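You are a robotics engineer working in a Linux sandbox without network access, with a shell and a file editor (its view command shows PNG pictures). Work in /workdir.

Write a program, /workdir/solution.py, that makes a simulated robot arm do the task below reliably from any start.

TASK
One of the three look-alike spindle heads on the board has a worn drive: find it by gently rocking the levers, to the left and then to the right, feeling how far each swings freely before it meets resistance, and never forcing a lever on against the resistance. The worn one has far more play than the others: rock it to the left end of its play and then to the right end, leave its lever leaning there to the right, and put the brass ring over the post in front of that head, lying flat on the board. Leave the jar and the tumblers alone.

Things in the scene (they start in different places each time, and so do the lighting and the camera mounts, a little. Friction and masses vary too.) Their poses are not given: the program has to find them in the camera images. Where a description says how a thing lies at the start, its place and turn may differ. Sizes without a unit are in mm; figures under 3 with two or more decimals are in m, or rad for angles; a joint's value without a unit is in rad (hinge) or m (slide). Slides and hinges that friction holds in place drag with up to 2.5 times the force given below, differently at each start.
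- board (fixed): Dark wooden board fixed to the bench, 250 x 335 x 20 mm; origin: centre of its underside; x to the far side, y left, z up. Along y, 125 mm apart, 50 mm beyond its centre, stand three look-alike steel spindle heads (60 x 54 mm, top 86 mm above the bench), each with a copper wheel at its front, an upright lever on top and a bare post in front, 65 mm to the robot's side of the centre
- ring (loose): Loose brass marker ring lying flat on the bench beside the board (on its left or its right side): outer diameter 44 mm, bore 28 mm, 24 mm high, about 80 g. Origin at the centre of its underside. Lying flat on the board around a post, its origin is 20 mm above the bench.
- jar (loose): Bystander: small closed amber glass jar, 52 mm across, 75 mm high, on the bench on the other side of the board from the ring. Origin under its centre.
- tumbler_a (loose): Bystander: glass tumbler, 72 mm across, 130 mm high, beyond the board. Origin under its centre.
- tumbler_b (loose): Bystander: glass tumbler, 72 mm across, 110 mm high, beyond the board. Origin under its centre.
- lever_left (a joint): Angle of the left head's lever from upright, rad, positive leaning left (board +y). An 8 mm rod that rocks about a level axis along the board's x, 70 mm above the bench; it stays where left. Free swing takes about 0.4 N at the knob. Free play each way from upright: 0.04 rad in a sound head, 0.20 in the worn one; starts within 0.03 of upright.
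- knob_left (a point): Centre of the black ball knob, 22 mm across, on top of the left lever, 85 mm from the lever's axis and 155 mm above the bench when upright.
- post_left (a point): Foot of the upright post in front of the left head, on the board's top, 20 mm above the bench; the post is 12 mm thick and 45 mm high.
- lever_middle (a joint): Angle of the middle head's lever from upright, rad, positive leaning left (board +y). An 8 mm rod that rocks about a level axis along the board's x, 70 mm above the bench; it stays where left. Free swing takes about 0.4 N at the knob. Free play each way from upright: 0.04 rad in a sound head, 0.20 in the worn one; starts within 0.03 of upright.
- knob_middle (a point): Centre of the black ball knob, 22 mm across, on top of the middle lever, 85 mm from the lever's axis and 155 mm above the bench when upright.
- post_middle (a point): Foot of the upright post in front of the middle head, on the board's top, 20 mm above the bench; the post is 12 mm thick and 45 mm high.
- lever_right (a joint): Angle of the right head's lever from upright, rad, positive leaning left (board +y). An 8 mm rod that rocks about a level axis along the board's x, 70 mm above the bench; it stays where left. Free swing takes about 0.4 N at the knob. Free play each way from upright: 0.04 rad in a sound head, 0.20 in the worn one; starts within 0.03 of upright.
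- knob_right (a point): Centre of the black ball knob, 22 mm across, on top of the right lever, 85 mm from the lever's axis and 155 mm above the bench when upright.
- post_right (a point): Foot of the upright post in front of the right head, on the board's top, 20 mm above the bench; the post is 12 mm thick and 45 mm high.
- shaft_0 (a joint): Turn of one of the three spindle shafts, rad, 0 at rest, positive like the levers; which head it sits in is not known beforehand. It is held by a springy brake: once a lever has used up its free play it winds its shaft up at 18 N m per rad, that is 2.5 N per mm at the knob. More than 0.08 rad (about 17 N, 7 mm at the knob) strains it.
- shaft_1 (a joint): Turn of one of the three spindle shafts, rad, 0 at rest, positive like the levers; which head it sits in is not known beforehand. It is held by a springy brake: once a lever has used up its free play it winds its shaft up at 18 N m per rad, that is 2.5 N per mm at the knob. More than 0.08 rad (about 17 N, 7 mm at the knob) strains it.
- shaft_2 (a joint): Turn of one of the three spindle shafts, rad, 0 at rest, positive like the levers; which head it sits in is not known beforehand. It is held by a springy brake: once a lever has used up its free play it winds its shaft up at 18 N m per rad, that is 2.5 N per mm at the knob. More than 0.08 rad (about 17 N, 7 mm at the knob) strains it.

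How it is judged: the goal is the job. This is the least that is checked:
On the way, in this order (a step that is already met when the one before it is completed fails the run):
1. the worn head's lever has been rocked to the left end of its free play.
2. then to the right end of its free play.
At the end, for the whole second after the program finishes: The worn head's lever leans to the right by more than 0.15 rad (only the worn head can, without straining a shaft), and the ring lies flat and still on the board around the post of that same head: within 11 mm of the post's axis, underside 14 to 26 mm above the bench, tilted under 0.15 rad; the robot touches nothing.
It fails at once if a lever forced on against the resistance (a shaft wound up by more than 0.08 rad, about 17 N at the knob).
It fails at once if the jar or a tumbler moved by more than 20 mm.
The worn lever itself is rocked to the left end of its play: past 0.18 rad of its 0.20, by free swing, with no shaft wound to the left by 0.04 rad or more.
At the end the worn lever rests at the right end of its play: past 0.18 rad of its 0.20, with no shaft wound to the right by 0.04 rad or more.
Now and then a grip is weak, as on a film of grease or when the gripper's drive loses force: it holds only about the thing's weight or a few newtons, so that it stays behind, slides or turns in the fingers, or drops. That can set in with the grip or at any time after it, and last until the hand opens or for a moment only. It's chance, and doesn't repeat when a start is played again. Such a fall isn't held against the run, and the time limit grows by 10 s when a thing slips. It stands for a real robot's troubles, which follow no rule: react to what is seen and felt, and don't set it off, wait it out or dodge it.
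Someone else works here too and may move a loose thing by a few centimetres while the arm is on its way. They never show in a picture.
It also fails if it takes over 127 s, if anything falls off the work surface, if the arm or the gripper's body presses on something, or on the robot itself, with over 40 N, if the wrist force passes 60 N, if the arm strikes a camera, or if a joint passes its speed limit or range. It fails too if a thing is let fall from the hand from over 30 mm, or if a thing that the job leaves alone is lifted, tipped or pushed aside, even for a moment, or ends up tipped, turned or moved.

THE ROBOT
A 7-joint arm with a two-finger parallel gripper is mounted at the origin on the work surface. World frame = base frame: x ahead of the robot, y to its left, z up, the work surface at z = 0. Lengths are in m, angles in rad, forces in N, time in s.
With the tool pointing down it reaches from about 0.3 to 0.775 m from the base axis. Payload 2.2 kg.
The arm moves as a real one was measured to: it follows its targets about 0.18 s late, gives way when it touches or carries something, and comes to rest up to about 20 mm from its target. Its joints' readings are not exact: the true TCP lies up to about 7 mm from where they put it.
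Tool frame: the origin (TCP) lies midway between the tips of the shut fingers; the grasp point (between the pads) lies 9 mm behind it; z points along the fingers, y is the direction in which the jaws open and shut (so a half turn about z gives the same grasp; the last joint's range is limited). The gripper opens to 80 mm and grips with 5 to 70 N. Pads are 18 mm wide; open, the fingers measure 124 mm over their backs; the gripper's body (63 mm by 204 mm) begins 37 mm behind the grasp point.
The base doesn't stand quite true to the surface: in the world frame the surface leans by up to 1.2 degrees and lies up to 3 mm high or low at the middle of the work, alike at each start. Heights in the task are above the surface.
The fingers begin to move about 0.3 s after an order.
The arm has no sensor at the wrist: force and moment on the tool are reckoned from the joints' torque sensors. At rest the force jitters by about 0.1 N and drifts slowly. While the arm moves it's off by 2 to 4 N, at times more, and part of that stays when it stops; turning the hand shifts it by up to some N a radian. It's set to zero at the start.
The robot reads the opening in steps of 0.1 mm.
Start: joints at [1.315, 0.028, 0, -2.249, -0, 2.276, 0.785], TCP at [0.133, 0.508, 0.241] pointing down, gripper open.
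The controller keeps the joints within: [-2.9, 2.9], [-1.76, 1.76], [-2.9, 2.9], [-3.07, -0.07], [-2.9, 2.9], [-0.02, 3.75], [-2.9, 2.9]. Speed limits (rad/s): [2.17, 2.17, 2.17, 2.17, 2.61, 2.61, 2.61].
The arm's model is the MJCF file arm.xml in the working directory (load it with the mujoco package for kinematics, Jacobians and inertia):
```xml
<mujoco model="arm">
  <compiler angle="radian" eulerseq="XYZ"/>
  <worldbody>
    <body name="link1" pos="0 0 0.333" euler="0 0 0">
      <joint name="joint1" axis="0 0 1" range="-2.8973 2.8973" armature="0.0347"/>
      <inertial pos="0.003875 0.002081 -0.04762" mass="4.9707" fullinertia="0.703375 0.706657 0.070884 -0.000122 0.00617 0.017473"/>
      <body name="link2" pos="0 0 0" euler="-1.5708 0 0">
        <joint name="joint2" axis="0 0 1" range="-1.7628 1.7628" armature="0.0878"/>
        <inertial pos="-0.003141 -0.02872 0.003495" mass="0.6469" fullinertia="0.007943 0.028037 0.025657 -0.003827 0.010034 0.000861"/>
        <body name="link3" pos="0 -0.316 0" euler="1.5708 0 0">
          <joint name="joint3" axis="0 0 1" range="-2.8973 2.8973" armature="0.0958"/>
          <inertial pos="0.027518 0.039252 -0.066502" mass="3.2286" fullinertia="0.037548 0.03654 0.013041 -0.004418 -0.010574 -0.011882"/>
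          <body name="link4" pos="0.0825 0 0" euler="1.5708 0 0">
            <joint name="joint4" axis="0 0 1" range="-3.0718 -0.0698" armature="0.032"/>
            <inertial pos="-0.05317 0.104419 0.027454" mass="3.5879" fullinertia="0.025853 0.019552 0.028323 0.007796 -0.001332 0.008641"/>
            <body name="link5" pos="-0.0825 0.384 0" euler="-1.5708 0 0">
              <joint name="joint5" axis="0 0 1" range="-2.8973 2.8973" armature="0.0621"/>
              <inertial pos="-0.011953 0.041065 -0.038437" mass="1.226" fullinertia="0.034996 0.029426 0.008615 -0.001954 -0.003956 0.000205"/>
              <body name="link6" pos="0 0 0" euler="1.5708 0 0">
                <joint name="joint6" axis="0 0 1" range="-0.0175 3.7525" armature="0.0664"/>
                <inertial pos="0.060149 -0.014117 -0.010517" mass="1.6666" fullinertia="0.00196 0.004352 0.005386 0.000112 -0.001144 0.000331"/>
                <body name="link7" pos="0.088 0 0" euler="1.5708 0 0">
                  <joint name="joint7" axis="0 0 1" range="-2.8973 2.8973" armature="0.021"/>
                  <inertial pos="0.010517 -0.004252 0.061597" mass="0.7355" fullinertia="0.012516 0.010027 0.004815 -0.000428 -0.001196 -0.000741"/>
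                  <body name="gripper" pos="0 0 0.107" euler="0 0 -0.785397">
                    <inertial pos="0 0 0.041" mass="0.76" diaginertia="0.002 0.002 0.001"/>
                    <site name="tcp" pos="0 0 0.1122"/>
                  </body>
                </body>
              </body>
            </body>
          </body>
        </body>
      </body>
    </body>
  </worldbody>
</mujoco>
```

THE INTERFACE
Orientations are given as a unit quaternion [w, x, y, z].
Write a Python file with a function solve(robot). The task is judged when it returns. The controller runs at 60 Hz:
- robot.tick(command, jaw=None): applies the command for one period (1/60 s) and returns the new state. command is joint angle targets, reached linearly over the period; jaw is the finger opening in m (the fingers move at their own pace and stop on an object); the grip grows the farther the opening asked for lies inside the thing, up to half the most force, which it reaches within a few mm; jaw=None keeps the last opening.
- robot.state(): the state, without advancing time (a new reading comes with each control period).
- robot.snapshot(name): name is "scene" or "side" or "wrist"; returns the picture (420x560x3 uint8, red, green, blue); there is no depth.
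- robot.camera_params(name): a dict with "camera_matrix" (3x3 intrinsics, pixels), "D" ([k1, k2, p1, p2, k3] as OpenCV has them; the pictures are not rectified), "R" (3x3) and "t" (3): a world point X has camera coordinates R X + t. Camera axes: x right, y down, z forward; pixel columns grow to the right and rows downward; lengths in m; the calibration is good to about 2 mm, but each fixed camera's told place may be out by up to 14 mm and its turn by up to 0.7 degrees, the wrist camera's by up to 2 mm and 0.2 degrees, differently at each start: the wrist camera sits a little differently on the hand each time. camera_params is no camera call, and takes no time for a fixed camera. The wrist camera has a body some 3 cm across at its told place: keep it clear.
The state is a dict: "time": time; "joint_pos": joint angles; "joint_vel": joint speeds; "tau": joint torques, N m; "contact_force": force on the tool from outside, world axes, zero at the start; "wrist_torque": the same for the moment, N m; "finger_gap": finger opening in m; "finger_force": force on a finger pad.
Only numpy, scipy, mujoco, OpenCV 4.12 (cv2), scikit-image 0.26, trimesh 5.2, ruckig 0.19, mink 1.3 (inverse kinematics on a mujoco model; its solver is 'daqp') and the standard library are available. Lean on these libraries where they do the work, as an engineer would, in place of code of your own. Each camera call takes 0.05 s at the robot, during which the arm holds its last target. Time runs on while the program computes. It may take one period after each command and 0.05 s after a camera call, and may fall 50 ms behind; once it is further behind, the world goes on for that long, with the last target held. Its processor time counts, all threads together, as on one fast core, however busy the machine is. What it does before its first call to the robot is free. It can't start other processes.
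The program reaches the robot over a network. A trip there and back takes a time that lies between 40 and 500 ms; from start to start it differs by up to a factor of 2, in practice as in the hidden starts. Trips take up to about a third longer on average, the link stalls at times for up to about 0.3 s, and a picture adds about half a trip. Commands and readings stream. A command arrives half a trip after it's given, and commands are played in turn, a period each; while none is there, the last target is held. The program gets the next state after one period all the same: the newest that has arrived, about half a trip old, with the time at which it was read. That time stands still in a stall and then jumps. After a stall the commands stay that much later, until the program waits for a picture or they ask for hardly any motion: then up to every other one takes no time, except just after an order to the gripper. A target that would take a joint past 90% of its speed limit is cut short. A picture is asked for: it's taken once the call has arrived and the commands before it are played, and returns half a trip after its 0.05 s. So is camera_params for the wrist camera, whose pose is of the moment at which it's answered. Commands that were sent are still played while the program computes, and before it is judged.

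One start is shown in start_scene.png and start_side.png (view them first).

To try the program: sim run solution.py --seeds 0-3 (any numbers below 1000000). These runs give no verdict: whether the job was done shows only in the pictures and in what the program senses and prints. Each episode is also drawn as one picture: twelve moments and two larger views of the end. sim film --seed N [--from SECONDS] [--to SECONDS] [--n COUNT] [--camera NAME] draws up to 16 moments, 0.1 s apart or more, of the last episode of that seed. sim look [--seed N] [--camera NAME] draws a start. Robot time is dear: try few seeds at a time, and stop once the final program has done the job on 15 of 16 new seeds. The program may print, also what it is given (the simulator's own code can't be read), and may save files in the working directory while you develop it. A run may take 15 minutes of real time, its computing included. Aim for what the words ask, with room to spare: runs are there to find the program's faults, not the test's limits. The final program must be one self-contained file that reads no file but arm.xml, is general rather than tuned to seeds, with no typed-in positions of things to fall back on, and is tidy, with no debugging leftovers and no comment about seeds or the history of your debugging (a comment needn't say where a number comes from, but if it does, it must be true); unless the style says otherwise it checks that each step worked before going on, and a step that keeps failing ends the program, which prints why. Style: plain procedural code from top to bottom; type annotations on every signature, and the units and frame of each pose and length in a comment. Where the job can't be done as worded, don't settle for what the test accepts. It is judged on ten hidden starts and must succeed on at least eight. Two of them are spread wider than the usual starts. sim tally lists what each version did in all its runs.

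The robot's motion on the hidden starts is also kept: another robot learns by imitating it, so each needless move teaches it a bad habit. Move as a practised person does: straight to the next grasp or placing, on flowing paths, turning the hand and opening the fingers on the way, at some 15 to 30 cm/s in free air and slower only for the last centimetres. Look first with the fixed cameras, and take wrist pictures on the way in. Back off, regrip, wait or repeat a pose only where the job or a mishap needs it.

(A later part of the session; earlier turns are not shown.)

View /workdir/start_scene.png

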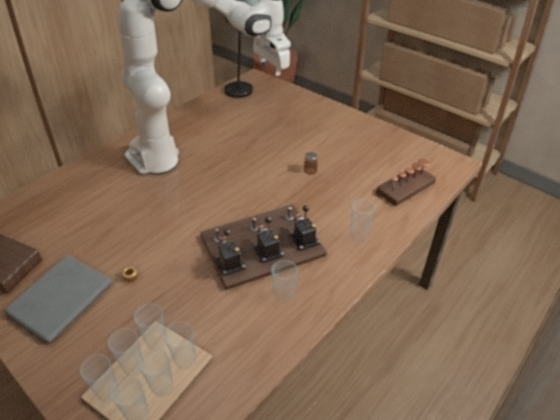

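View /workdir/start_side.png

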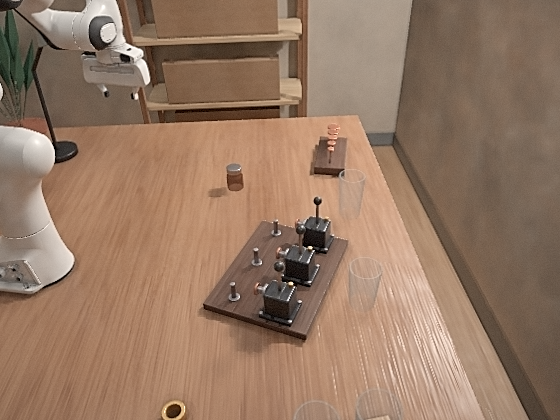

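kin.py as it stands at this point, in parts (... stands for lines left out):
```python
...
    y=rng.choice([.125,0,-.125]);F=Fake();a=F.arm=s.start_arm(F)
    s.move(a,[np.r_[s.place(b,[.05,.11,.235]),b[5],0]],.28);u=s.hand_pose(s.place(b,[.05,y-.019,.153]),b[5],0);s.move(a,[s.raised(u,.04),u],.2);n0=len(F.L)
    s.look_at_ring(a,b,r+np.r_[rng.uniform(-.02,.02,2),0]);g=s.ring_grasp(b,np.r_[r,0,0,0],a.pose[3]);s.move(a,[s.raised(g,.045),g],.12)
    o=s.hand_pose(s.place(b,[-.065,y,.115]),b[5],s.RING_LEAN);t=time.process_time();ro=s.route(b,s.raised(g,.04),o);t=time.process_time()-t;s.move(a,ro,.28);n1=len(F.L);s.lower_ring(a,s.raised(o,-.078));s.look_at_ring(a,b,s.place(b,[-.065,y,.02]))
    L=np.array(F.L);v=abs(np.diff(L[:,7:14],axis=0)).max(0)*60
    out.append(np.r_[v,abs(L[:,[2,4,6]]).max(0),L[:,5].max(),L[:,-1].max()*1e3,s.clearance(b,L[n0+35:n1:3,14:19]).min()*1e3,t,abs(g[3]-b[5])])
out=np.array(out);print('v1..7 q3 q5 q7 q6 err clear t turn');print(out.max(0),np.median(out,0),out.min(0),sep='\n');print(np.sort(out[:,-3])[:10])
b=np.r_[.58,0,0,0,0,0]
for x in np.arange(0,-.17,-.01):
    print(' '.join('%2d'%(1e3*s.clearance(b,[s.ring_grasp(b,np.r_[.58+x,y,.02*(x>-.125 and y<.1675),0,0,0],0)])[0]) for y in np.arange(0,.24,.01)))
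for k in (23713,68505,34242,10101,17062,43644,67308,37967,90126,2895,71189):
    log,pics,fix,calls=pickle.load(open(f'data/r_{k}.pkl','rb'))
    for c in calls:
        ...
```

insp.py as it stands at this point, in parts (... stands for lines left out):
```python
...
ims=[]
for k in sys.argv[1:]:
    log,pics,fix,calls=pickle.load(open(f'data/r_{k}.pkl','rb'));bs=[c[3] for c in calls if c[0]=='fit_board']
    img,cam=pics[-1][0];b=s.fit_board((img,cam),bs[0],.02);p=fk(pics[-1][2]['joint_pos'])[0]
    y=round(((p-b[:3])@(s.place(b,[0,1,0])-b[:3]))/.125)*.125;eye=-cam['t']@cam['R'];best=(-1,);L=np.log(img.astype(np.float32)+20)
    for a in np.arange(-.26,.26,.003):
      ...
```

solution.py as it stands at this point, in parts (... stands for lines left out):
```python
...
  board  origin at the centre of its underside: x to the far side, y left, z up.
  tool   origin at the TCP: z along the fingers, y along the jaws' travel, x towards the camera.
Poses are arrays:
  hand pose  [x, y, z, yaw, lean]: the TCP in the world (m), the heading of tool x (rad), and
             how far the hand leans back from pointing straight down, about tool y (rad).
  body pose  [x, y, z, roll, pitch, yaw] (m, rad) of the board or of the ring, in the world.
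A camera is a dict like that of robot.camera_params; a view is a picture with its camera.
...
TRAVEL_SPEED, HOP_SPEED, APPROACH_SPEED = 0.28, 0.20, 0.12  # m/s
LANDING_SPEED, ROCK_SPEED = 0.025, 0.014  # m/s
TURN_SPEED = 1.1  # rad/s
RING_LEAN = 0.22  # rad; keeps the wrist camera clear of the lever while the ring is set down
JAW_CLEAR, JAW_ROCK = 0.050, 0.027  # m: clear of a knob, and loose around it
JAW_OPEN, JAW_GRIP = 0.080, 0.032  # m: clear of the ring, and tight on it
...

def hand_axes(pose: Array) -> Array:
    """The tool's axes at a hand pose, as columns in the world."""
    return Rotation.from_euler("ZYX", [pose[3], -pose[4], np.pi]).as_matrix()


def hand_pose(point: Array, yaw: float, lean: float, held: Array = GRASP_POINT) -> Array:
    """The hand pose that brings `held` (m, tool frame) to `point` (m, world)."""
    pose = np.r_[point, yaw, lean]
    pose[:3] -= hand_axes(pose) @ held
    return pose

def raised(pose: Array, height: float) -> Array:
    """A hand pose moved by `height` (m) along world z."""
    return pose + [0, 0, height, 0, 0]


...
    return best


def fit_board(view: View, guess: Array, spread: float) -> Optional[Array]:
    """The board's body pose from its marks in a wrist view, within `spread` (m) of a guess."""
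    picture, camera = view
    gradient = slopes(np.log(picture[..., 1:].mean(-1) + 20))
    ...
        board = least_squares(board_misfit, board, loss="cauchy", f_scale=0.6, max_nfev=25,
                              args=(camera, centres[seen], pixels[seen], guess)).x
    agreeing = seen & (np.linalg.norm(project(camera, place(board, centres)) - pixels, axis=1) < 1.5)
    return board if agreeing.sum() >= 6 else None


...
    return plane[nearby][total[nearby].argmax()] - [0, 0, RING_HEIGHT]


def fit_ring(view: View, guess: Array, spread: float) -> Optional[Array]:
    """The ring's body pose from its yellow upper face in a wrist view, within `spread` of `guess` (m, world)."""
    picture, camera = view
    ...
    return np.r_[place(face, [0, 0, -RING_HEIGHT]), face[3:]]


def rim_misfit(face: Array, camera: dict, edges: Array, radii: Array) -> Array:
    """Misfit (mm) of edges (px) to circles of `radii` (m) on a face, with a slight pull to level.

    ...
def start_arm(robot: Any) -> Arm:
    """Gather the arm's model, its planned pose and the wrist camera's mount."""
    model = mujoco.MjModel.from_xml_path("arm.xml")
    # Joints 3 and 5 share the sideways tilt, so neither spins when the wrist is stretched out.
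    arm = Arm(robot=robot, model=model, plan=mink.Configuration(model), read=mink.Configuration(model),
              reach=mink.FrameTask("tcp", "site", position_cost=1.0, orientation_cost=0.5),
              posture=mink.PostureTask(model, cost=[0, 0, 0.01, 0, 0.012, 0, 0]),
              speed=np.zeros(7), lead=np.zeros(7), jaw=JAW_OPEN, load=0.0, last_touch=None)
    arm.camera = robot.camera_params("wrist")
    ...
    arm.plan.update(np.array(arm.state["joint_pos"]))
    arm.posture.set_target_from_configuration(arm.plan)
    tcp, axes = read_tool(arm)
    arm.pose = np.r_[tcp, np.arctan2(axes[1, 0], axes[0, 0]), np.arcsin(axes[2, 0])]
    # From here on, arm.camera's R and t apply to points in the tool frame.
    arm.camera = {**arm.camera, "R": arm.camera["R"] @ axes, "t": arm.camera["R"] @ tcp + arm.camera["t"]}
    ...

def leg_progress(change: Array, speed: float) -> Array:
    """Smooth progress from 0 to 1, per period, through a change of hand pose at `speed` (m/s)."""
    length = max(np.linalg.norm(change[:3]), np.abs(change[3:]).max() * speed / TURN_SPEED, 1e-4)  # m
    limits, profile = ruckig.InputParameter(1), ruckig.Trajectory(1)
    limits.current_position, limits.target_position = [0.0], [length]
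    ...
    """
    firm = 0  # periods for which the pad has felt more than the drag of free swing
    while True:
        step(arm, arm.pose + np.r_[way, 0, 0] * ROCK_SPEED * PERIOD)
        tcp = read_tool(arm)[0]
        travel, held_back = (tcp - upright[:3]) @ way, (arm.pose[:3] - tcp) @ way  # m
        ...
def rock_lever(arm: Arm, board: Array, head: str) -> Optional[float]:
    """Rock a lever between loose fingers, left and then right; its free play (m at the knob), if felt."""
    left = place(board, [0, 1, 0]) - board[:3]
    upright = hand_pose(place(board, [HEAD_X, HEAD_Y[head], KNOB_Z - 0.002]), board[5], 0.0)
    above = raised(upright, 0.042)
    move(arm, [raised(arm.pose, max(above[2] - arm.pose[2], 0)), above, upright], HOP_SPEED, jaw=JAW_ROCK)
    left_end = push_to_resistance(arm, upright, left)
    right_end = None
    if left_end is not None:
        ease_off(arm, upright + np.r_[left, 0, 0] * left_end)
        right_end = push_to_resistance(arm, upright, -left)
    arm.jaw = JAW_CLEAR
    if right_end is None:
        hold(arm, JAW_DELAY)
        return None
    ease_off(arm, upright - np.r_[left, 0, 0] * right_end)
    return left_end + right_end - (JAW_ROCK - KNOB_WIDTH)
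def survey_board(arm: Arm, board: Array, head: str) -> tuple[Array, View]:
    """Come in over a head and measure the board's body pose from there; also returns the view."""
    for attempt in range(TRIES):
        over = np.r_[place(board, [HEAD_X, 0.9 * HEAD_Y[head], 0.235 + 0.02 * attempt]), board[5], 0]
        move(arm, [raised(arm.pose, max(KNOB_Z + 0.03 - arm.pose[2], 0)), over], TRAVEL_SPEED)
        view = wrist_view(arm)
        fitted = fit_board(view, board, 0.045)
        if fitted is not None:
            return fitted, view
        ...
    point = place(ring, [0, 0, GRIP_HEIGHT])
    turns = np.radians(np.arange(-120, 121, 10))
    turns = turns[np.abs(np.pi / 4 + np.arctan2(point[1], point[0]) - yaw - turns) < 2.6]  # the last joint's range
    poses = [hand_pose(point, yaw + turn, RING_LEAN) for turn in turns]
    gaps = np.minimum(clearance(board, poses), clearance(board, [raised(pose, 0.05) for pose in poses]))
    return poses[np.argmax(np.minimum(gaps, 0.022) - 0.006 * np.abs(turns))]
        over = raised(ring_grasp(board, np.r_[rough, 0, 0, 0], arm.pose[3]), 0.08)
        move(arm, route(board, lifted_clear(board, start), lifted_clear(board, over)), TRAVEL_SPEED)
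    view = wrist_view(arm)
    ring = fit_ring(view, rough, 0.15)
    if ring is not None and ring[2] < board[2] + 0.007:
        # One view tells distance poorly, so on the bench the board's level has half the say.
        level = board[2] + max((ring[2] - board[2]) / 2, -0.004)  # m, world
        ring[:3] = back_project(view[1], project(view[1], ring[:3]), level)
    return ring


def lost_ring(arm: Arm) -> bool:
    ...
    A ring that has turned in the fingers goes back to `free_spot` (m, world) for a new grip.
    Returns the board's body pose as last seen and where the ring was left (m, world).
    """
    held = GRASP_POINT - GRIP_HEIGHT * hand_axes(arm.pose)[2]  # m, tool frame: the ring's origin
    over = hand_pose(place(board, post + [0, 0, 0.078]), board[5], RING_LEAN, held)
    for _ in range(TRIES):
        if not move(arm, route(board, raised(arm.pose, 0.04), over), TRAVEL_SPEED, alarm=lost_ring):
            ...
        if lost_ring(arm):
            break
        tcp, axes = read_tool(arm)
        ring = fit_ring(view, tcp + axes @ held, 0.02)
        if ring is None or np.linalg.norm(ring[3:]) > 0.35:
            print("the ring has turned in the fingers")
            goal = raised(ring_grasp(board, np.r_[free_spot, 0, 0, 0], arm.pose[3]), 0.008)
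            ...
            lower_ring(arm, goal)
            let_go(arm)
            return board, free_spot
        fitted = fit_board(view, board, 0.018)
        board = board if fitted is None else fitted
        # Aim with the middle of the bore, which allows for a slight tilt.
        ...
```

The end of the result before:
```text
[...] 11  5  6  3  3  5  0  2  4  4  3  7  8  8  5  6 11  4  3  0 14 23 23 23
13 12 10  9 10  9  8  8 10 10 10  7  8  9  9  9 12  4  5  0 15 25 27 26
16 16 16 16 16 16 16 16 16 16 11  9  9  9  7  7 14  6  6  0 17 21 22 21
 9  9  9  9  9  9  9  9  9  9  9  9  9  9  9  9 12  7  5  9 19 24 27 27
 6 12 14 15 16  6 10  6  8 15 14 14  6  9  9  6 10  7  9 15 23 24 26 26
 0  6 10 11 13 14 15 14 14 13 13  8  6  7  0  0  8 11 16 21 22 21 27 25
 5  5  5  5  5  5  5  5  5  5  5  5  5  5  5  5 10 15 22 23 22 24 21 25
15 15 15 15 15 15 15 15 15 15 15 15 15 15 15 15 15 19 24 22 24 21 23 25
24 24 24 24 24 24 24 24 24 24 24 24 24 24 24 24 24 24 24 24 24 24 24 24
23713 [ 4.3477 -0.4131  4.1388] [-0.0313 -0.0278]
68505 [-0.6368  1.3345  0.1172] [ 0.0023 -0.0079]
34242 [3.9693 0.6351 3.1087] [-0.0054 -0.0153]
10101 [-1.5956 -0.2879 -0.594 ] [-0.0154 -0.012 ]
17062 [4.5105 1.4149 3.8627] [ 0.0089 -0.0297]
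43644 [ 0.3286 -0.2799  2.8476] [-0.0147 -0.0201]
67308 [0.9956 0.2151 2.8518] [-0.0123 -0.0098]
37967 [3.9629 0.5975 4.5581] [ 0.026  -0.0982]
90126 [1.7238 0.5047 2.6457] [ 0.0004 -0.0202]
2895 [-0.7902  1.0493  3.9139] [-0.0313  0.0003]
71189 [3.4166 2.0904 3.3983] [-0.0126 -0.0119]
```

```bash
cd /workdir; python - <<'E'
s=open('solution.py').read()
def R(a,b):
    global s
    assert s.count(a)==1,a
    s=s.replace(a,b)
R("cost=[0, 0, 0.01, 0, 0.012, 0, 0]","cost=[0, 0, 0.3, 0, 0.3, 0, 0]")
R("    # Joints 3 and 5 share the sideways tilt, so neither spins when the wrist is stretched out.\n","    # With the hand pointing down, joints 3 and 5 can stay as they start.\n")
R("""[x, y, z, yaw, lean]: the TCP in the world (m), the heading of tool x (rad), and
             how far the hand leans back from pointing straight down, about tool y (rad).""","""[x, y, z, yaw]: the TCP (m) and the heading of tool x (rad) in the world, fingers down.""")
R('[pose[3], -pose[4], np.pi]','[pose[3], 0, np.pi]')
R("yaw: float, lean: float, held","yaw: float, held")
R("np.r_[point, yaw, lean]","np.r_[point, yaw]")
R("[0, 0, height, 0, 0]","[0, 0, height, 0]")
R(", np.arcsin(axes[2, 0])]","]")
R("np.abs(change[3:]).max()","abs(change[3])")
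R("RING_LEAN = 0.22  # rad; keeps the wrist camera clear of the lever while the ring is set down","SETTING_TURN = 0.33  # rad from the board's yaw: the wrist camera passes left of the leaning lever")
R("board[5], RING_LEAN, held)","board[5] + SETTING_TURN, held)")
s=s.replace(", RING_LEAN","").replace("np.r_[way, 0, 0]","np.r_[way, 0]").replace("np.r_[left, 0, 0]","np.r_[left, 0]")
R("board[5], 0.0)","board[5])");R("board[5], 0]","board[5]]")
R("GRASP_POINT - GRIP_HEIGHT * hand_axes(arm.pose)[2]","GRASP_POINT + [0, 0, GRIP_HEIGHT]")
R("agreeing.sum() >= 6","agreeing.sum() >= needed")
R("guess: Array, spread: float) -> Optional[Array]:\n    \"\"\"The board's body pose from its marks in a wrist view,","guess: Array, spread: float, needed: int) -> Optional[Array]:\n    \"\"\"The board's body pose from at least `needed` marks in a wrist view,")
R("fit_board(view, board, 0.045)","fit_board(view, board, 0.045, 10)");R("fit_board(view, board, 0.018)","fit_board(view, board, 0.015, 4)")
R("""    ring = fit_ring(view, rough, 0.15)
    if ring is not None and ring[2] < board[2] + 0.007:
        # One view tells distance poorly, so on the bench the board's level has half the say.
        level = board[2] + max((ring[2] - board[2]) / 2, -0.004)  # m, world
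        ring[:3] = back_project(view[1], project(view[1], ring[:3]), level)
    return ring
""","""    return towards_level(view, fit_ring(view, rough, 0.15), board[2] - 0.002)
""")
R("""        ring = fit_ring(view, tcp + axes @ held, 0.02)
""","""        expected = tcp + axes @ held  # m, world
        ring = towards_level(view, fit_ring(view, expected, 0.02), expected[2])
""")
R("""def rim_misfit(""","""def towards_level(view: View, ring: Optional[Array], level: float) -> Optional[Array]:
    \"\"\"A ring's body pose, slid along the line of sight halfway to an expected world z (m) close by.

    One view tells direction well but distance poorly.
    \"\"\"
    if ring is None or ring[2] > level + 0.008:
        return ring
    height = max((ring[2] + level) / 2, level - 0.004)  # m, world
    return np.r_[back_project(view[1], project(view[1], ring[:3]), height), ring[3:]]


def rim_misfit(""")
R("if ring is None or ring[2] > level + 0.008:","if ring is None or abs(ring[2] - level) > 0.009:")
R("""    height = max((ring[2] + level) / 2, level - 0.004)  # m, world
    return np.r_[back_project(view[1], project(view[1], ring[:3]), height), ring[3:]]""","""    return np.r_[back_project(view[1], project(view[1], ring[:3]), (ring[2] + level) / 2), ring[3:]]""")
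open('solution.py','w').write(s)
k=open('kin.py').read().replace("b[5],0]","b[5]]").replace("b[5],0)","b[5])").replace("b[5],s.RING_LEAN","b[5]+s.SETTING_TURN").replace("14:19","14:18")
k=k[:k.index("for k in (23713")].replace("out=np.array(out)","    if out[-1][-3]<15 or v.max()>1.8:print(b,l,y,out[-1],s.clearance(b,[g]),s.clearance(b,L[n0+35:n1:3,14:18]).argmin())\nout=np.array(out)")
k+='''
for t in (.25,.3,.35,.4,.45):
    P=np.concatenate([s.grid(*[np.linspace(a,c,1+int(np.ceil((c-a)/.004))) for a,c in bx.T]).reshape(-1,3) for bx in s.OBSTACLES[4:] if bx[0,0]>-.05]);D=[]
    for z in np.arange(.035,.12,.005):
        p=s.hand_pose(np.r_[-.065,0,z],t);lo=((P-p[:3])@s.hand_axes(p))[:,None];D.append(np.linalg.norm(lo-lo.clip(s.HAND_BOXES[:,0],s.HAND_BOXES[:,1]),axis=2).min(0))
    print(t,np.min(D,0))
T=[[(362,196),(373,300)],[(355,218),(381,313)],[(340,200),(367,255)],[(361,210),(389,305)],[(360,212),(421,295)],[(390,220),(377,325)],[(357,208),(379,300)],[(331,200),(440,322)],[(353,228),(371,297)],[(346,222),(366,295)],[(349,212),(346,298)],[(360,212),(381,315)]]
for d,t in zip(S,T):
    v=[d['scene'],d['side']];b=s.spot_board(v);print(b[[0,1,5]],s.spot_ring(v,b)[:2],*[s.back_project(d['side'][1],u,0)[:2] for u in t])
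'''
open('kin.py','w').write(k)
for f in ('rec.txt','insp.py'):
    t=open(f).read().replace("b[5],0]","b[5]]").replace("bs[0],.02)","bs[0],.02,5)");open(f,'w').write(t)
E
python kin.py
```

```text
[ 0.6147 -0.0691  0.      0.      0.     -0.6885] [-0.2594  0.2687  0.    ] -0.125 [ 0.5986  0.6305  0.0001  0.9966  0.      0.4125  0.7542  0.015   0.0084  1.9734  2.8138  0.0316 12.7278  0.0042  0.    ] [0.1051] 118
[ 0.6313 -0.0973  0.      0.      0.      0.5448] [-0.3246 -0.219   0.    ] 0.125 [ 0.6187  0.5115  0.0001  0.6503  0.      0.4015  0.4859  0.0137  0.007   0.7852  2.7949  0.0234 12.9834  0.0042  0.    ] [0.1188] 118
[ 0.6165  0.0346  0.      0.      0.     -0.1745] [-0.091   0.4175  0.    ] 0.0 [ 0.566   0.6606  0.      0.8951  0.      0.3628  0.6247  0.015   0.0089  1.6386  2.7179  0.0337 13.0175  0.007   0.    ] [0.1519] 118
[ 0.57   -0.1095  0.      0.      0.      0.3322] [0.0742 0.4857 0.    ] -0.125 [ 0.6383  0.5219  0.      0.665   0.      0.3262  0.6868  0.015   0.0088  1.1349  2.641   0.0314 11.      0.0236  0.    ] [0.2189] 112
[ 0.6029 -0.0534  0.      0.      0.      0.1415] [-0.1374 -0.3298  0.    ] 0.0 [ 0.5979  0.4794  0.      0.6851  0.      0.3731  0.4404  0.0148  0.0072  0.7881  2.7403  0.0188 10.3564  0.0037  0.    ] [0.0692] 98
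[ 0.6578 -0.1324  0.      0.      0.     -0.2458] [-0.1714 -0.3115  0.    ] -0.125 [ 0.6024  0.6615  0.      1.0583  0.      0.5179  0.3518  0.015   0.0065  1.0115  2.7177  0.0334 12.0992  0.0037  0.    ] [0.056] 86
[ 0.621  -0.0901  0.      0.      0.      0.6632] [0.2242 0.4596 0.    ] 0.0 [ 0.6266  0.6076  0.      0.595   0.      0.3394  0.6749  0.0139  0.009   0.8165  2.6614  0.0273 13.0393  0.0551  0.    ] [0.2045] 134
[0.5765 0.0361 0.     0.     0.     0.7426] [0.0987 0.2329 0.    ] 0.0 [ 0.5971  0.5471  0.0001  0.4451  0.      0.5436  0.4337  0.0149  0.0059  0.7852  2.7645  0.0191 13.0434  0.0425  0.8727] [0.0232] 109
[ 0.628   0.1296  0.      0.      0.     -0.5776] [ 0.2955 -0.5182  0.    ] 0.125 [ 0.5479  0.6866  0.      1.129   0.      0.4445  0.4967  0.0149  0.0072  1.6596  2.4169  0.0364 12.2892  0.0629  0.    ] [0.2867] 140
[0.5268 0.1418 0.     0.     0.     0.5849] [-0.1559 -0.3361  0.    ] -0.125 [ 0.5634  0.4308  0.      0.4968  0.      0.3902  0.4296  0.0156  0.0063  0.7854  2.7413  0.0164 11.5081  0.0033  0.    ] [0.0748] 88
[ 0.6676 -0.1378  0.      0.      0.      0.348 ] [-0.2543 -0.2427  0.    ] -0.125 [ 0.6122  1.8974  0.      3.2155  0.      1.3313  0.3537  0.0134  0.0062  0.7853  2.4747  0.6183 12.8264  0.0035  0.    ] [0.0855] 93
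[ 0.5923  0.1287  0.      0.      0.     -0.6509] [ 0.3071 -0.4508  0.    ] -0.125 [ 0.5525  0.7233  0.0001  0.93    0.      0.4472  0.5323  0.0149  0.0063  1.734   2.8669  0.0273 12.7864  0.0499  0.    ] [0.2378] 108
[ 0.6739  0.0187  0.      0.      0.     -0.3617] [-0.3575  0.2432  0.    ] 0.125 [ 0.5617  0.7514  0.      1.2517  0.      0.5054  0.7514  0.015   0.0082  1.8933  2.7301  0.0503 12.888   0.0035  0.    ] [0.1537] 106
[0.6055 0.0162 0.     0.     0.     0.4646] [0.0039 0.3215 0.    ] 0.125 [ 0.583   0.4715  0.0001  0.5893  0.      0.4665  0.7675  0.0145  0.0074  0.9452  2.8129  0.0262 13.      0.0057  0.    ] [0.0621] 93
[0.5665 0.0158 0.     0.     0.     0.1409] [-0.0514 -0.3524  0.    ] -0.125 [ 0.5849  0.4967  0.0001  0.5881  0.      0.3814  0.3699  0.0151  0.0062  0.894   2.7573  0.0158 13.      0.0059  0.    ] [0.0896] 90
[ 0.6481 -0.0254  0.      0.      0.      0.4947] [-0.1472  0.2747  0.    ] 0.0 [ 0.5865  0.6112  0.      0.9433  0.0001  0.6818  0.8317  0.0135  0.0066  0.7852  3.0095  0.0411 12.3622  0.0037  0.    ] [0.0344] 98
[ 0.6699 -0.112   0.      0.      0.      0.5472] [0.1316 0.3608 0.    ] 0.125 [ 0.6106  0.5213  0.      0.7503  0.      0.3658  0.7885  0.0141  0.008   0.7852  2.7246  0.0325 11.      0.0244  0.    ] [0.0974] 89
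[ 0.6586  0.0032  0.      0.      0.     -0.2336] [-0.3236  0.2948  0.    ] 0.125 [ 0.5667  0.6475  0.      1.0443  0.      0.4801  0.7802  0.015   0.0083  1.7658  2.7596  0.0366 12.7682  0.0039  0.    ] [0.1554] 103
[0.6725 0.1277 0.     0.     0.     0.3724] [-0.2322 -0.307   0.    ] 0.0 [ 0.5433  0.5767  0.      0.9142  0.      0.4187  0.4173  0.0143  0.007   0.7946  2.6246  0.0274 12.9061  0.004   0.    ] [0.0906] 105
[ 0.5301 -0.0313  0.      0.      0.      0.6154] [-0.2421 -0.2737  0.    ] 0.125 [ 0.6411  0.622   0.0001  0.7786  0.      0.5402  0.5256  0.0151  0.0065  0.7853  2.9739  0.0276 12.9533  0.0043  0.    ] [0.0918] 117
[0.5012 0.0818 0.     0.     0.     0.7174] [0.2436 0.268  0.    ] 0.125 [ 0.6058  0.7709  0.0001  0.8543  0.0001  0.5886  0.6731  0.0156  0.0063  0.8174  2.9954  0.0415 13.1102  0.051   0.    ] [0.0931] 112
[ 0.5319 -0.0336  0.      0.      0.     -0.6557] [ 0.2248 -0.284   0.    ] 0.125 [ 0.6109  0.6224  0.0001  0.7011  0.      0.3531  0.4583  0.0149  0.0065  1.5143  2.6955  0.0212 11.9267  0.0509  0.    ] [0.0772] 110
[0.585  0.1238 0.     0.     0.     0.3989] [-0.1911 -0.4419  0.    ] 0.0 [ 0.5535  0.4853  0.0001  0.7002  0.      0.38    0.4586  0.0148  0.0073  0.8132  2.7545  0.0223 12.4919  0.0043  0.    ] [0.179] 115
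[ 0.6141 -0.001   0.      0.      0.     -0.5047] [-0.3426  0.3479  0.    ] 0.125 [ 0.5773  0.5914  0.      0.9268  0.      0.3377  0.6987  0.015   0.009   2.1141  2.5628  0.0278 12.8106  0.0038  0.    ] [0.2043] 111
[ 0.6442 -0.0056  0.      0.      0.      0.4703] [-0.2436 -0.338   0.    ] 0.0 [ 0.5805  0.4734  0.      0.7117  0.      0.3373  0.4178  0.0138  0.0078  0.7853  2.6559  0.0218 12.9476  0.004   0.    ] [0.1156] 111
[ 0.6789  0.0844  0.      0.      0.     -0.0217] [-0.2177  0.2734  0.    ] -0.125 [ 0.548   0.6908  0.      1.1376  0.      0.4487  0.7082  0.015   0.0087  1.5159  2.6791  0.0413 12.6847  0.0041  0.    ] [0.0697] 118
[ 0.642   0.0898  0.      0.      0.     -0.2666] [ 0.0074 -0.3644  0.    ] 0.0 [ 0.5509  0.6407  0.      1.0378  0.      0.4165  0.439   0.015   0.0063  1.335   2.6523  0.0308 13.      0.007   0.    ] [0.1008] 90
[ 0.5203 -0.0279  0.      0.      0.     -0.7495] [-0.2338  0.282   0.    ] 0.0 [ 0.6149  0.5755  0.0001  0.709   0.      0.4434  0.7924  0.0149  0.0079  2.1366  2.8616  0.0365 12.5856  0.0037  0.    ] [0.0849] 105
[0.6478 0.1445 0.     0.     0.     0.5157] [-0.001   0.3638  0.    ] 0.0 [ 0.5439  0.5013  0.      0.7658  0.      0.3442  0.7133  0.0139  0.0088  1.0784  2.6273  0.0281 13.      0.0069  0.    ] [0.1002] 95
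[ 0.6645 -0.0072  0.      0.      0.      0.5457] [-0.3207 -0.2206  0.    ] -0.125 [ 0.5786  0.6141  0.      1.0466  0.      0.4668  0.3704  0.0134  0.007   0.7852  2.6167  0.0476 12.9379  0.0035  0.    ] [0.1161] 98
[0.6483 0.119  0.     0.     0.     0.125 ] [-0.1221  0.2107  0.    ] -0.125 [ 0.5451  0.5793  0.      0.9186  0.      0.4079  0.7865  0.015   0.0064  1.0231  2.6805  0.025  13.0252  0.0068  1.3963] [0.0244] 109
[ 0.5631 -0.0987  0.      0.      0.     -0.1625] [-0.0151 -0.265   0.    ] 0.0 [ 0.6216  0.4906  0.0001  0.6901  0.      0.4063  0.7546  0.0151  0.0072  0.9844  2.8034  0.0313 13.      0.009   0.5236] [0.0327] 94
[0.5343 0.1089 0.     0.     0.     0.0966] [-0.0262  0.2778  0.    ] -0.125 [0.5618 0.5115 0.0001 0.5437 0.     0.4327 0.8814 0.015  0.0082 1.557  2.8459 0.0379 9.6901 0.0071 0.1745] [0.0318] 89
[ 0.5316  0.0524  0.      0.      0.     -0.2058] [-0.1602  0.3481  0.    ] 0.125 [ 0.5782  0.4442  0.0001  0.5956  0.      0.3856  0.8482  0.015   0.008   1.7886  2.7656  0.0367 12.2068  0.0035  0.    ] [0.0857] 93
[ 0.5043 -0.101   0.      0.      0.      0.5751] [0.0558 0.3279 0.    ] 0.0 [ 0.6915  0.5943  0.0001  0.5083  0.0001  0.6123  0.9497  0.0153  0.0072  0.7854  2.9906  0.0381 11.      0.0207  0.    ] [0.0675] 92
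[ 0.5133 -0.0761  0.      0.      0.      0.1116] [0.0088 0.5509 0.    ] -0.125 [ 0.641   0.5799  0.0001  0.7532  0.      0.406   0.7381  0.0158  0.0085  1.4931  2.8028  0.0307 13.      0.0088  0.    ] [0.2834] 127
[ 0.6062  0.0589  0.      0.      0.     -0.5452] [ 0.0917 -0.493   0.    ] 0.0 [ 0.5643  0.5849  0.0001  0.9204  0.      0.3754  0.4904  0.0149  0.0062  1.5447  2.7106  0.0223 12.8896  0.0213  0.    ] [0.2261] 102
[ 0.6756 -0.1178  0.      0.      0.     -0.0719] [-0.1514  0.2455  0.    ] 0.125 [ 0.5949  0.654   0.      1.0462  0.      0.5625  1.4786  0.0148  0.0065  1.4774  2.7421  0.0568 10.9624  0.0031  0.3491] [0.0392] 82
[ 0.5635  0.0059  0.      0.      0.     -0.1099] [-0.1502 -0.3181  0.    ] 0.0 [ 0.5994  0.4739  0.0001  0.6497  0.      0.5776  0.5102  0.015   0.0061  1.1038  2.8914  0.0262 11.6541  0.0038  0.    ] [0.0593] 99
[ 0.648  -0.0326  0.      0.      0.     -0.0498] [-0.0993  0.2753  0.    ] -0.125 [ 0.5779  0.5757  0.      0.8948  0.      0.3535  0.7204  0.015   0.0089  1.2889  2.6367  0.0282 13.0119  0.0071  0.    ] [0.0345] 116
[ 0.6481 -0.0963  0.      0.      0.      0.3723] [-0.1646 -0.25    0.    ] 0.125 [ 0.6053  0.5097  0.      0.7741  0.      0.3731  0.437   0.0136  0.0075  0.7853  2.7404  0.0206 11.7646  0.0037  0.    ] [0.0348] 105
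[ 0.5476  0.0992  0.      0.      0.     -0.4903] [-0.1983  0.2806  0.    ] 0.125 [ 0.5632  0.4812  0.      0.7137  0.      0.3288  0.8497  0.0149  0.0083  2.0256  2.6322  0.0361 12.1672  0.0033  0.    ] [0.0546] 90
[0.6034 0.145  0.     0.     0.     0.5056] [0.0628 0.2258 0.    ] 0.0 [ 0.5479  0.4533  0.      0.6298  0.      0.4485  0.8019  0.0143  0.0065  0.7853  2.7108  0.0256 13.0483  0.0415  1.3963] [0.0208] 117
[ 0.5408  0.0833  0.      0.      0.     -0.4949] [ 0.0802 -0.284   0.    ] 0.0 [ 0.5799  0.6033  0.0001  0.6882  0.      0.5997  0.5372  0.0152  0.0079  1.5588  2.8205  0.0225 13.0799  0.0428  0.    ] [0.028] 114
[ 0.6252 -0.0914  0.      0.      0.      0.7078] [0.0248 0.3664 0.    ] -0.125 [ 0.6281  0.7563  0.0001  1.2959  0.      0.5612  0.773   0.014   0.0076  0.7851  2.9385  0.045  11.      0.0247  0.    ] [0.1027] 101
[0.6036 0.019  0.     0.     0.     0.6548] [0.1939 0.3049 0.    ] -0.125 [ 0.5902  0.5666  0.      0.6574  0.      0.3166  0.6424  0.0136  0.0091  0.7852  2.5496  0.0251 13.0347  0.0494  0.    ] [0.0614] 130
[0.6145 0.0867 0.     0.     0.     0.16  ] [-0.2702 -0.416   0.    ] -0.125 [ 0.5553  0.4916  0.      0.7397  0.      0.4359  0.4619  0.015   0.0064  0.963   2.7539  0.0212 12.941   0.0038  0.    ] [0.1882] 108
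[ 0.5135  0.0153  0.      0.      0.     -0.4623] [ 0.0343 -0.2391  0.    ] 0.0 [ 0.5969  0.6507  0.0001  0.6072  0.0001  0.6471  0.8148  0.0149  0.0059  2.4043  2.8879  0.0227 13.0455  0.0513  1.5708] [0.0211] 133
[ 0.595  -0.0434  0.      0.      0.      0.2061] [-0.1038 -0.3446  0.    ] 0.125 [ 0.5985  0.5782  0.0001  0.7027  0.      0.4029  0.4495  0.0147  0.0068  0.7855  2.7975  0.0267 13.0331  0.0074  0.    ] [0.0824] 124
[ 0.5022 -0.0051  0.      0.      0.     -0.4759] [-0.0961  0.3857  0.    ] -0.125 [ 0.6083  0.7042  0.0001  0.9387  0.      0.5575  0.7351  0.0149  0.0078  1.8544  2.9897  0.0359 13.0141  0.0078  0.    ] [0.1211] 129
[0.5927 0.0998 0.     0.     0.     0.2285] [-0.0894  0.3464  0.    ] -0.125 [ 0.5559  0.45    0.      0.658   0.      0.359   0.7282  0.015   0.0087  1.3522  2.7095  0.0288 13.0084  0.0074  0.    ] [0.084] 123
[ 0.533  -0.0612  0.      0.      0.      0.1116] [-0.1745 -0.3886  0.    ] 0.0 [ 0.6253  0.5204  0.0001  0.6199  0.      0.443   0.501   0.0153  0.0067  0.825   2.8609  0.0229 12.2477  0.0039  0.    ] [0.1251] 107
[ 0.6105 -0.0528  0.      0.      0.      0.3259] [0.0481 0.5456 0.    ] -0.125 [ 0.6006  0.5565  0.      0.6747  0.      0.3153  0.6439  0.0142  0.0091  1.2643  2.5917  0.0297 11.      0.0247  0.    ] [0.2782] 121
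[ 0.5274 -0.0902  0.      0.      0.     -0.1016] [-0.0188 -0.2059  0.    ] -0.125 [0.6338 0.5993 0.0001 0.5927 0.     0.4176 0.461  0.0151 0.0058 0.9451 2.8223 0.0173 0.     0.003  0.    ] [0.] 40
[0.5569 0.0024 0.     0.     0.     0.1416] [-0.0686 -0.3345  0.    ] 0.125 [ 0.5924  0.5323  0.0001  0.5677  0.      0.4249  0.4852  0.015   0.0064  0.8752  2.8339  0.0235 13.0333  0.0075  0.    ] [0.0734] 121
[ 0.662  -0.0156  0.      0.      0.     -0.1401] [-0.1855 -0.2708  0.    ] 0.125 [ 0.5706  0.629   0.0001  1.0061  0.      0.5087  0.4384  0.0151  0.0062  1.0762  2.8349  0.0299 11.8867  0.004   0.    ] [0.0444] 110
[ 0.6552 -0.0688  0.      0.      0.      0.26  ] [-0.0999  0.2254  0.    ] 0.0 [ 0.5913  0.531   0.      0.7957  0.      0.6032  0.8597  0.0141  0.0063  0.7854  2.8252  0.0243 13.0218  0.0061  1.3963] [0.0306] 102
[ 0.5219 -0.1271  0.      0.      0.      0.0513] [-0.092   0.4272  0.    ] -0.125 [ 0.6569  0.5149  0.0001  0.6844  0.0001  0.4227  0.81    0.0153  0.008   1.3956  2.8477  0.0335 13.0114  0.008   0.    ] [0.1614] 134
[ 0.5852 -0.085   0.      0.      0.     -0.2161] [-0.1122  0.22    0.    ] 0.125 [ 0.6087  0.5168  0.      0.7547  0.      0.5315  0.901   0.0151  0.0061  1.053   2.7701  0.0204 11.4924  0.0035  1.3963] [0.031] 79
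[ 0.6432  0.0266  0.      0.      0.     -0.5541] [-0.1126 -0.3007  0.    ] 0.125 [ 0.5661  0.6812  0.0001  1.1115  0.      0.6345  0.4242  0.015   0.006   1.4998  2.9915  0.0355 13.0331  0.007   0.    ] [0.0461] 118
[ 0.6612 -0.0121  0.      0.      0.      0.3827] [-0.0873  0.2642  0.    ] 0.125 [ 0.5762  0.5122  0.      0.7669  0.      0.5734  1.1538  0.0138  0.0064  1.3428  2.8141  0.0311 13.0257  0.0058  0.5236] [0.034] 91
[0.5011 0.0663 0.     0.     0.     0.2649] [-0.1105 -0.4215  0.    ] 0.125 [ 0.6103  0.603   0.0001  0.6969  0.      0.4869  0.5386  0.0161  0.0063  0.8977  2.9177  0.0277 13.0332  0.0079  0.    ] [0.1557] 135
[ 0.5329 -0.0237  0.      0.      0.     -0.1824] [ 0.0426 -0.2307  0.    ] -0.125 [0.6045 0.6648 0.0001 0.5982 0.     0.4525 1.0879 0.015  0.006  2.1244 2.8731 0.02   8.363  0.0485 1.5708] [0.0127] 32
[ 0.5773 -0.109   0.      0.      0.      0.2455] [0.0883 0.3392 0.    ] 0.125 [ 0.6309  0.5752  0.0001  0.6172  0.      0.4308  0.7114  0.0147  0.0075  0.9863  2.843   0.0324 10.0865  0.0165  0.    ] [0.0775] 88
[ 0.5045 -0.0946  0.      0.      0.     -0.3871] [ 0.1396 -0.2379  0.    ] 0.0 [ 0.6425  0.7192  0.0001  0.6983  0.      0.5004  0.374   0.015   0.0058  1.1885  2.9008  0.0212 12.7948  0.0406  0.3491] [0.0278] 83
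[0.6578 0.0305 0.     0.     0.     0.4343] [-0.0451  0.3285  0.    ] 0.125 [ 0.5664  0.499   0.      0.7468  0.      0.5     0.9208  0.014   0.0075  0.9796  2.7215  0.0362 11.6445  0.0033  0.    ] [0.0681] 87
[ 0.66   -0.1273  0.      0.      0.     -0.7359] [ 0.1412 -0.2554  0.    ] 0.0 [0.6043 0.8315 0.     1.3986 0.     0.5697 0.4109 0.015  0.0072 1.4521 2.5956 0.0641 9.9839 0.0443 0.    ] [0.0252] 83
[ 0.5659 -0.0357  0.      0.      0.     -0.3846] [ 0.1767 -0.3761  0.    ] -0.125 [ 0.598   0.736   0.0001  0.9227  0.      0.4398  0.3462  0.015   0.0061  1.2779  2.8564  0.03   10.7139  0.0186  0.    ] [0.1137] 91
[ 0.6199 -0.0839  0.      0.      0.      0.1146] [-0.1577  0.3205  0.    ] 0.0 [ 0.6024  0.5108  0.      0.7493  0.      0.593   0.8472  0.0147  0.0075  1.1631  2.8941  0.0364 12.5595  0.0038  0.    ] [0.0613] 104
[0.6327 0.1081 0.     0.     0.     0.5855] [-0.3648 -0.287   0.    ] 0.0 [ 0.5541  0.448   0.      0.6553  0.      0.3733  0.4762  0.0136  0.0066  0.7852  2.6816  0.0213 12.9921  0.0041  0.    ] [0.1795] 117
[ 0.6533  0.0451  0.      0.      0.     -0.3387] [ 0.0842 -0.5122  0.    ] -0.125 [ 0.5588  0.6716  0.      1.0958  0.      0.426   0.4145  0.015   0.007   1.3355  2.7207  0.0354 13.      0.0073  0.    ] [0.2451] 105
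[ 0.5358  0.1289  0.      0.      0.     -0.4505] [-0.0892  0.2855  0.    ] -0.125 [ 0.5571  0.6897  0.0001  0.8947  0.      0.5088  0.6386  0.0149  0.0076  1.8891  2.9422  0.0346 13.0192  0.0073  0.    ] [0.0376] 116
[ 0.5224  0.0349  0.      0.      0.     -0.3432] [ 0.057  -0.3492  0.    ] -0.125 [ 0.5867  0.5793  0.0001  0.6026  0.      0.5114  0.4092  0.015   0.006   1.3635  2.9449  0.0178 11.7383  0.0062  0.    ] [0.0866] 79
[ 0.593  -0.0315  0.      0.      0.      0.435 ] [0.0014 0.2784 0.    ] -0.125 [ 0.6027  0.4682  0.0001  0.7052  0.      0.5135  0.7656  0.0146  0.0083  0.8357  2.806   0.0321 13.0329  0.0228  0.    ] [0.0224] 129
[ 0.5755  0.1463  0.      0.      0.     -0.1268] [-0.0015 -0.4383  0.    ] 0.0 [ 0.5465  0.4965  0.0001  0.7549  0.      0.3804  0.4791  0.0149  0.0063  1.3197  2.7552  0.0207 13.      0.0073  0.    ] [0.1722] 99
[ 0.5223  0.1044  0.      0.      0.     -0.3628] [-0.0603  0.2207  0.    ] 0.125 [ 0.565   0.477   0.      0.6192  0.      0.4293  1.0135  0.0149  0.0061  1.4883  2.7042  0.0171 10.9591  0.0178  1.5708] [0.0347] 86
[ 0.5846 -0.0522  0.      0.      0.      0.3515] [0.0125 0.5538 0.    ] 0.0 [ 0.6101  0.5281  0.0001  0.5811  0.      0.385   0.7272  0.0149  0.0086  1.3384  2.7643  0.0297 13.      0.0082  0.    ] [0.2863] 121
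[0.5161 0.1238 0.     0.     0.     0.412 ] [-0.2205 -0.2527  0.    ] -0.125 [ 0.5668  0.4652  0.0001  0.5528  0.      0.599   0.4431  0.0157  0.006   0.8488  2.9287  0.0248 12.7307  0.0034  0.    ] [0.0721] 89
[ 0.6325  0.0277  0.      0.      0.     -0.4395] [ 0.0997 -0.4992  0.    ] 0.125 [ 0.5663  0.6258  0.      1.0014  0.      0.3776  0.4408  0.015   0.0071  1.4048  2.5286  0.0272 10.8541  0.0251  0.    ] [0.2322] 125
[ 0.5021  0.129   0.      0.      0.     -0.3907] [ 0.03   -0.2563  0.    ] 0.125 [ 0.6245  0.7207  0.0001  0.5817  0.0001  0.7164  0.559   0.017   0.0061  2.1663  2.9484  0.0251 13.0374  0.0501  1.2217] [0.0214] 126
v1..7 q3 q5 q7 q6 err clear t turn
[ 0.6915  1.8974  0.0001  3.2155  0.0001  1.3313  1.4786  0.017   0.0091  2.4043  3.0095  0.6183 13.1102  0.0629  1.5708]
[ 0.5907  0.5775  0.0001  0.7267  0.      0.4379  0.6405  0.015   0.007   1.1194  2.7644  0.0281 12.8572  0.007   0.    ]
[0.5433 0.4308 0.     0.4451 0.     0.3153 0.3462 0.0134 0.0058 0.7851 2.4169 0.0158 0.     0.003  0.    ]
[ 0.      8.363   9.6901  9.9839 10.0865 10.3564 10.7139 10.8541 10.9591 10.9624]
 0  0  0  0  0  0  0  0  0  0  0  0  0  0  0  0  0  0  0  0  0 12 21 25
 0  0  0  0  0  0  0  0  0  0  0  0  0  0  0  0  0  0  0  0  0 15 23 25
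 0  0  0  0  0  0  0  0  0  0  0  0  0  0  0  0  0  0  0  0  0 15 25 25
 0  0  0  0  0  0  0  0  0  0  0  0  0  0  0  0  0  0  0  0  0 16 26 22
 0  0  0  0  0  0  0  0  0  0  0  0  0  0  0  0  0  0  0  0 13 18 21 27
 0  0  0  0  0  0  0  0  0  0  0  0  0  0  0  0  0  0  0  0 13 23 28 27
 0  3  0  0  0  0  0  0  0  0  0  0  3  3  0  0  8  0  0  0 13 23 33 27
 6  3  0  0  0  0  0  0  0  0  0  4  6  6  4  8  7  0  0  0 13 23 33 27
 9  8  8  3  4  6  0  2  5  5  3  8  7  7  8  8  8  0  0  0 14 23 33 26
 9  9  8  8  8  8  8  8  8  8  8  7  7  7  8  8  9  0  0  0 15 24 34 23
 9  9  8  8  8  8  8  8  8  8  8  7  7  7  8  8  9  0  2 12 19 21 26 25
 9  9  9  9  9  9  9  9  9  9  9  7  7  7  8  8  9  5  5 12 22 32 30 25
 7  7  7 14  7  7  7  7  7  7  7  7  7  7  8  8  8  7  9 15 22 24 23 23
 0  7  9 10 12 15 15 15 13 10 12  6  0  6  0  0  8 11 15 18 27 22 20 25
 5  5  5  5  5  5  5  5  5  5  5  5  5  5  5  5  9 15 15 21 22 18 22 25
15 15 15 15 15 15 15 15 15 15 15 15 15 15 15 15 15 15 19 18 20 22 23 25
15 15 15 16 20 25 25 25 23 17 15 15 15 15 15 15 17 23 25 25 25 25 25 25
0.25 [0.0478 0.0367 0.0147 0.0003 0.0288]
0.3 [0.0489 0.0352 0.0132 0.0004 0.0261]
0.35 [0.05   0.0337 0.0117 0.0007 0.0231]
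0.4 [0.0511 0.0321 0.0101 0.0056 0.0199]
0.45 [0.0522 0.0303 0.0083 0.009  0.0173]
[ 0.525   0.05   -0.2443] [0.414 0.329] [0.8592 0.2702] [ 0.8089 -0.1628]
[0.63   0.005  0.1745] [0.528 0.302] [0.8192 0.141 ] [ 0.8126 -0.2103]
[ 0.565   0.045  -0.1047] [ 0.501 -0.199] [0.8121 0.2372] [ 0.8472 -0.0078]
[ 0.595 -0.045  0.384] [0.516 0.353] [0.8378 0.1935] [ 0.8348 -0.1708]
[ 0.62 -0.12  0.  ] [0.552 0.218] [0.8074 0.1974] [ 0.9109 -0.1417]
[ 0.64    0.     -0.0698] [ 0.507 -0.361] [0.9151 0.1723] [ 0.7887 -0.2131]
[0.595  0.01   0.1047] [ 0.525 -0.433] [0.8332 0.263 ] [ 0.8322 -0.1216]
[ 0.625  -0.07   -0.2443] [0.462 0.428] [0.738  0.2472] [ 0.9146 -0.2442]
[ 0.62    0.01   -0.1047] [ 0.483 -0.211] [0.8119 0.1233] [ 0.8155 -0.1435]
[ 0.63   -0.06   -0.2094] [0.534 0.209] [0.7926 0.1638] [ 0.805  -0.1212]
[ 0.58   -0.035  -0.1047] [ 0.507 -0.304] [0.8128 0.2354] [ 0.763 -0.112]
[ 0.58   -0.065  -0.6632] [0.447 0.32 ] [0.8189 0.2215] [ 0.8128 -0.1839]
```

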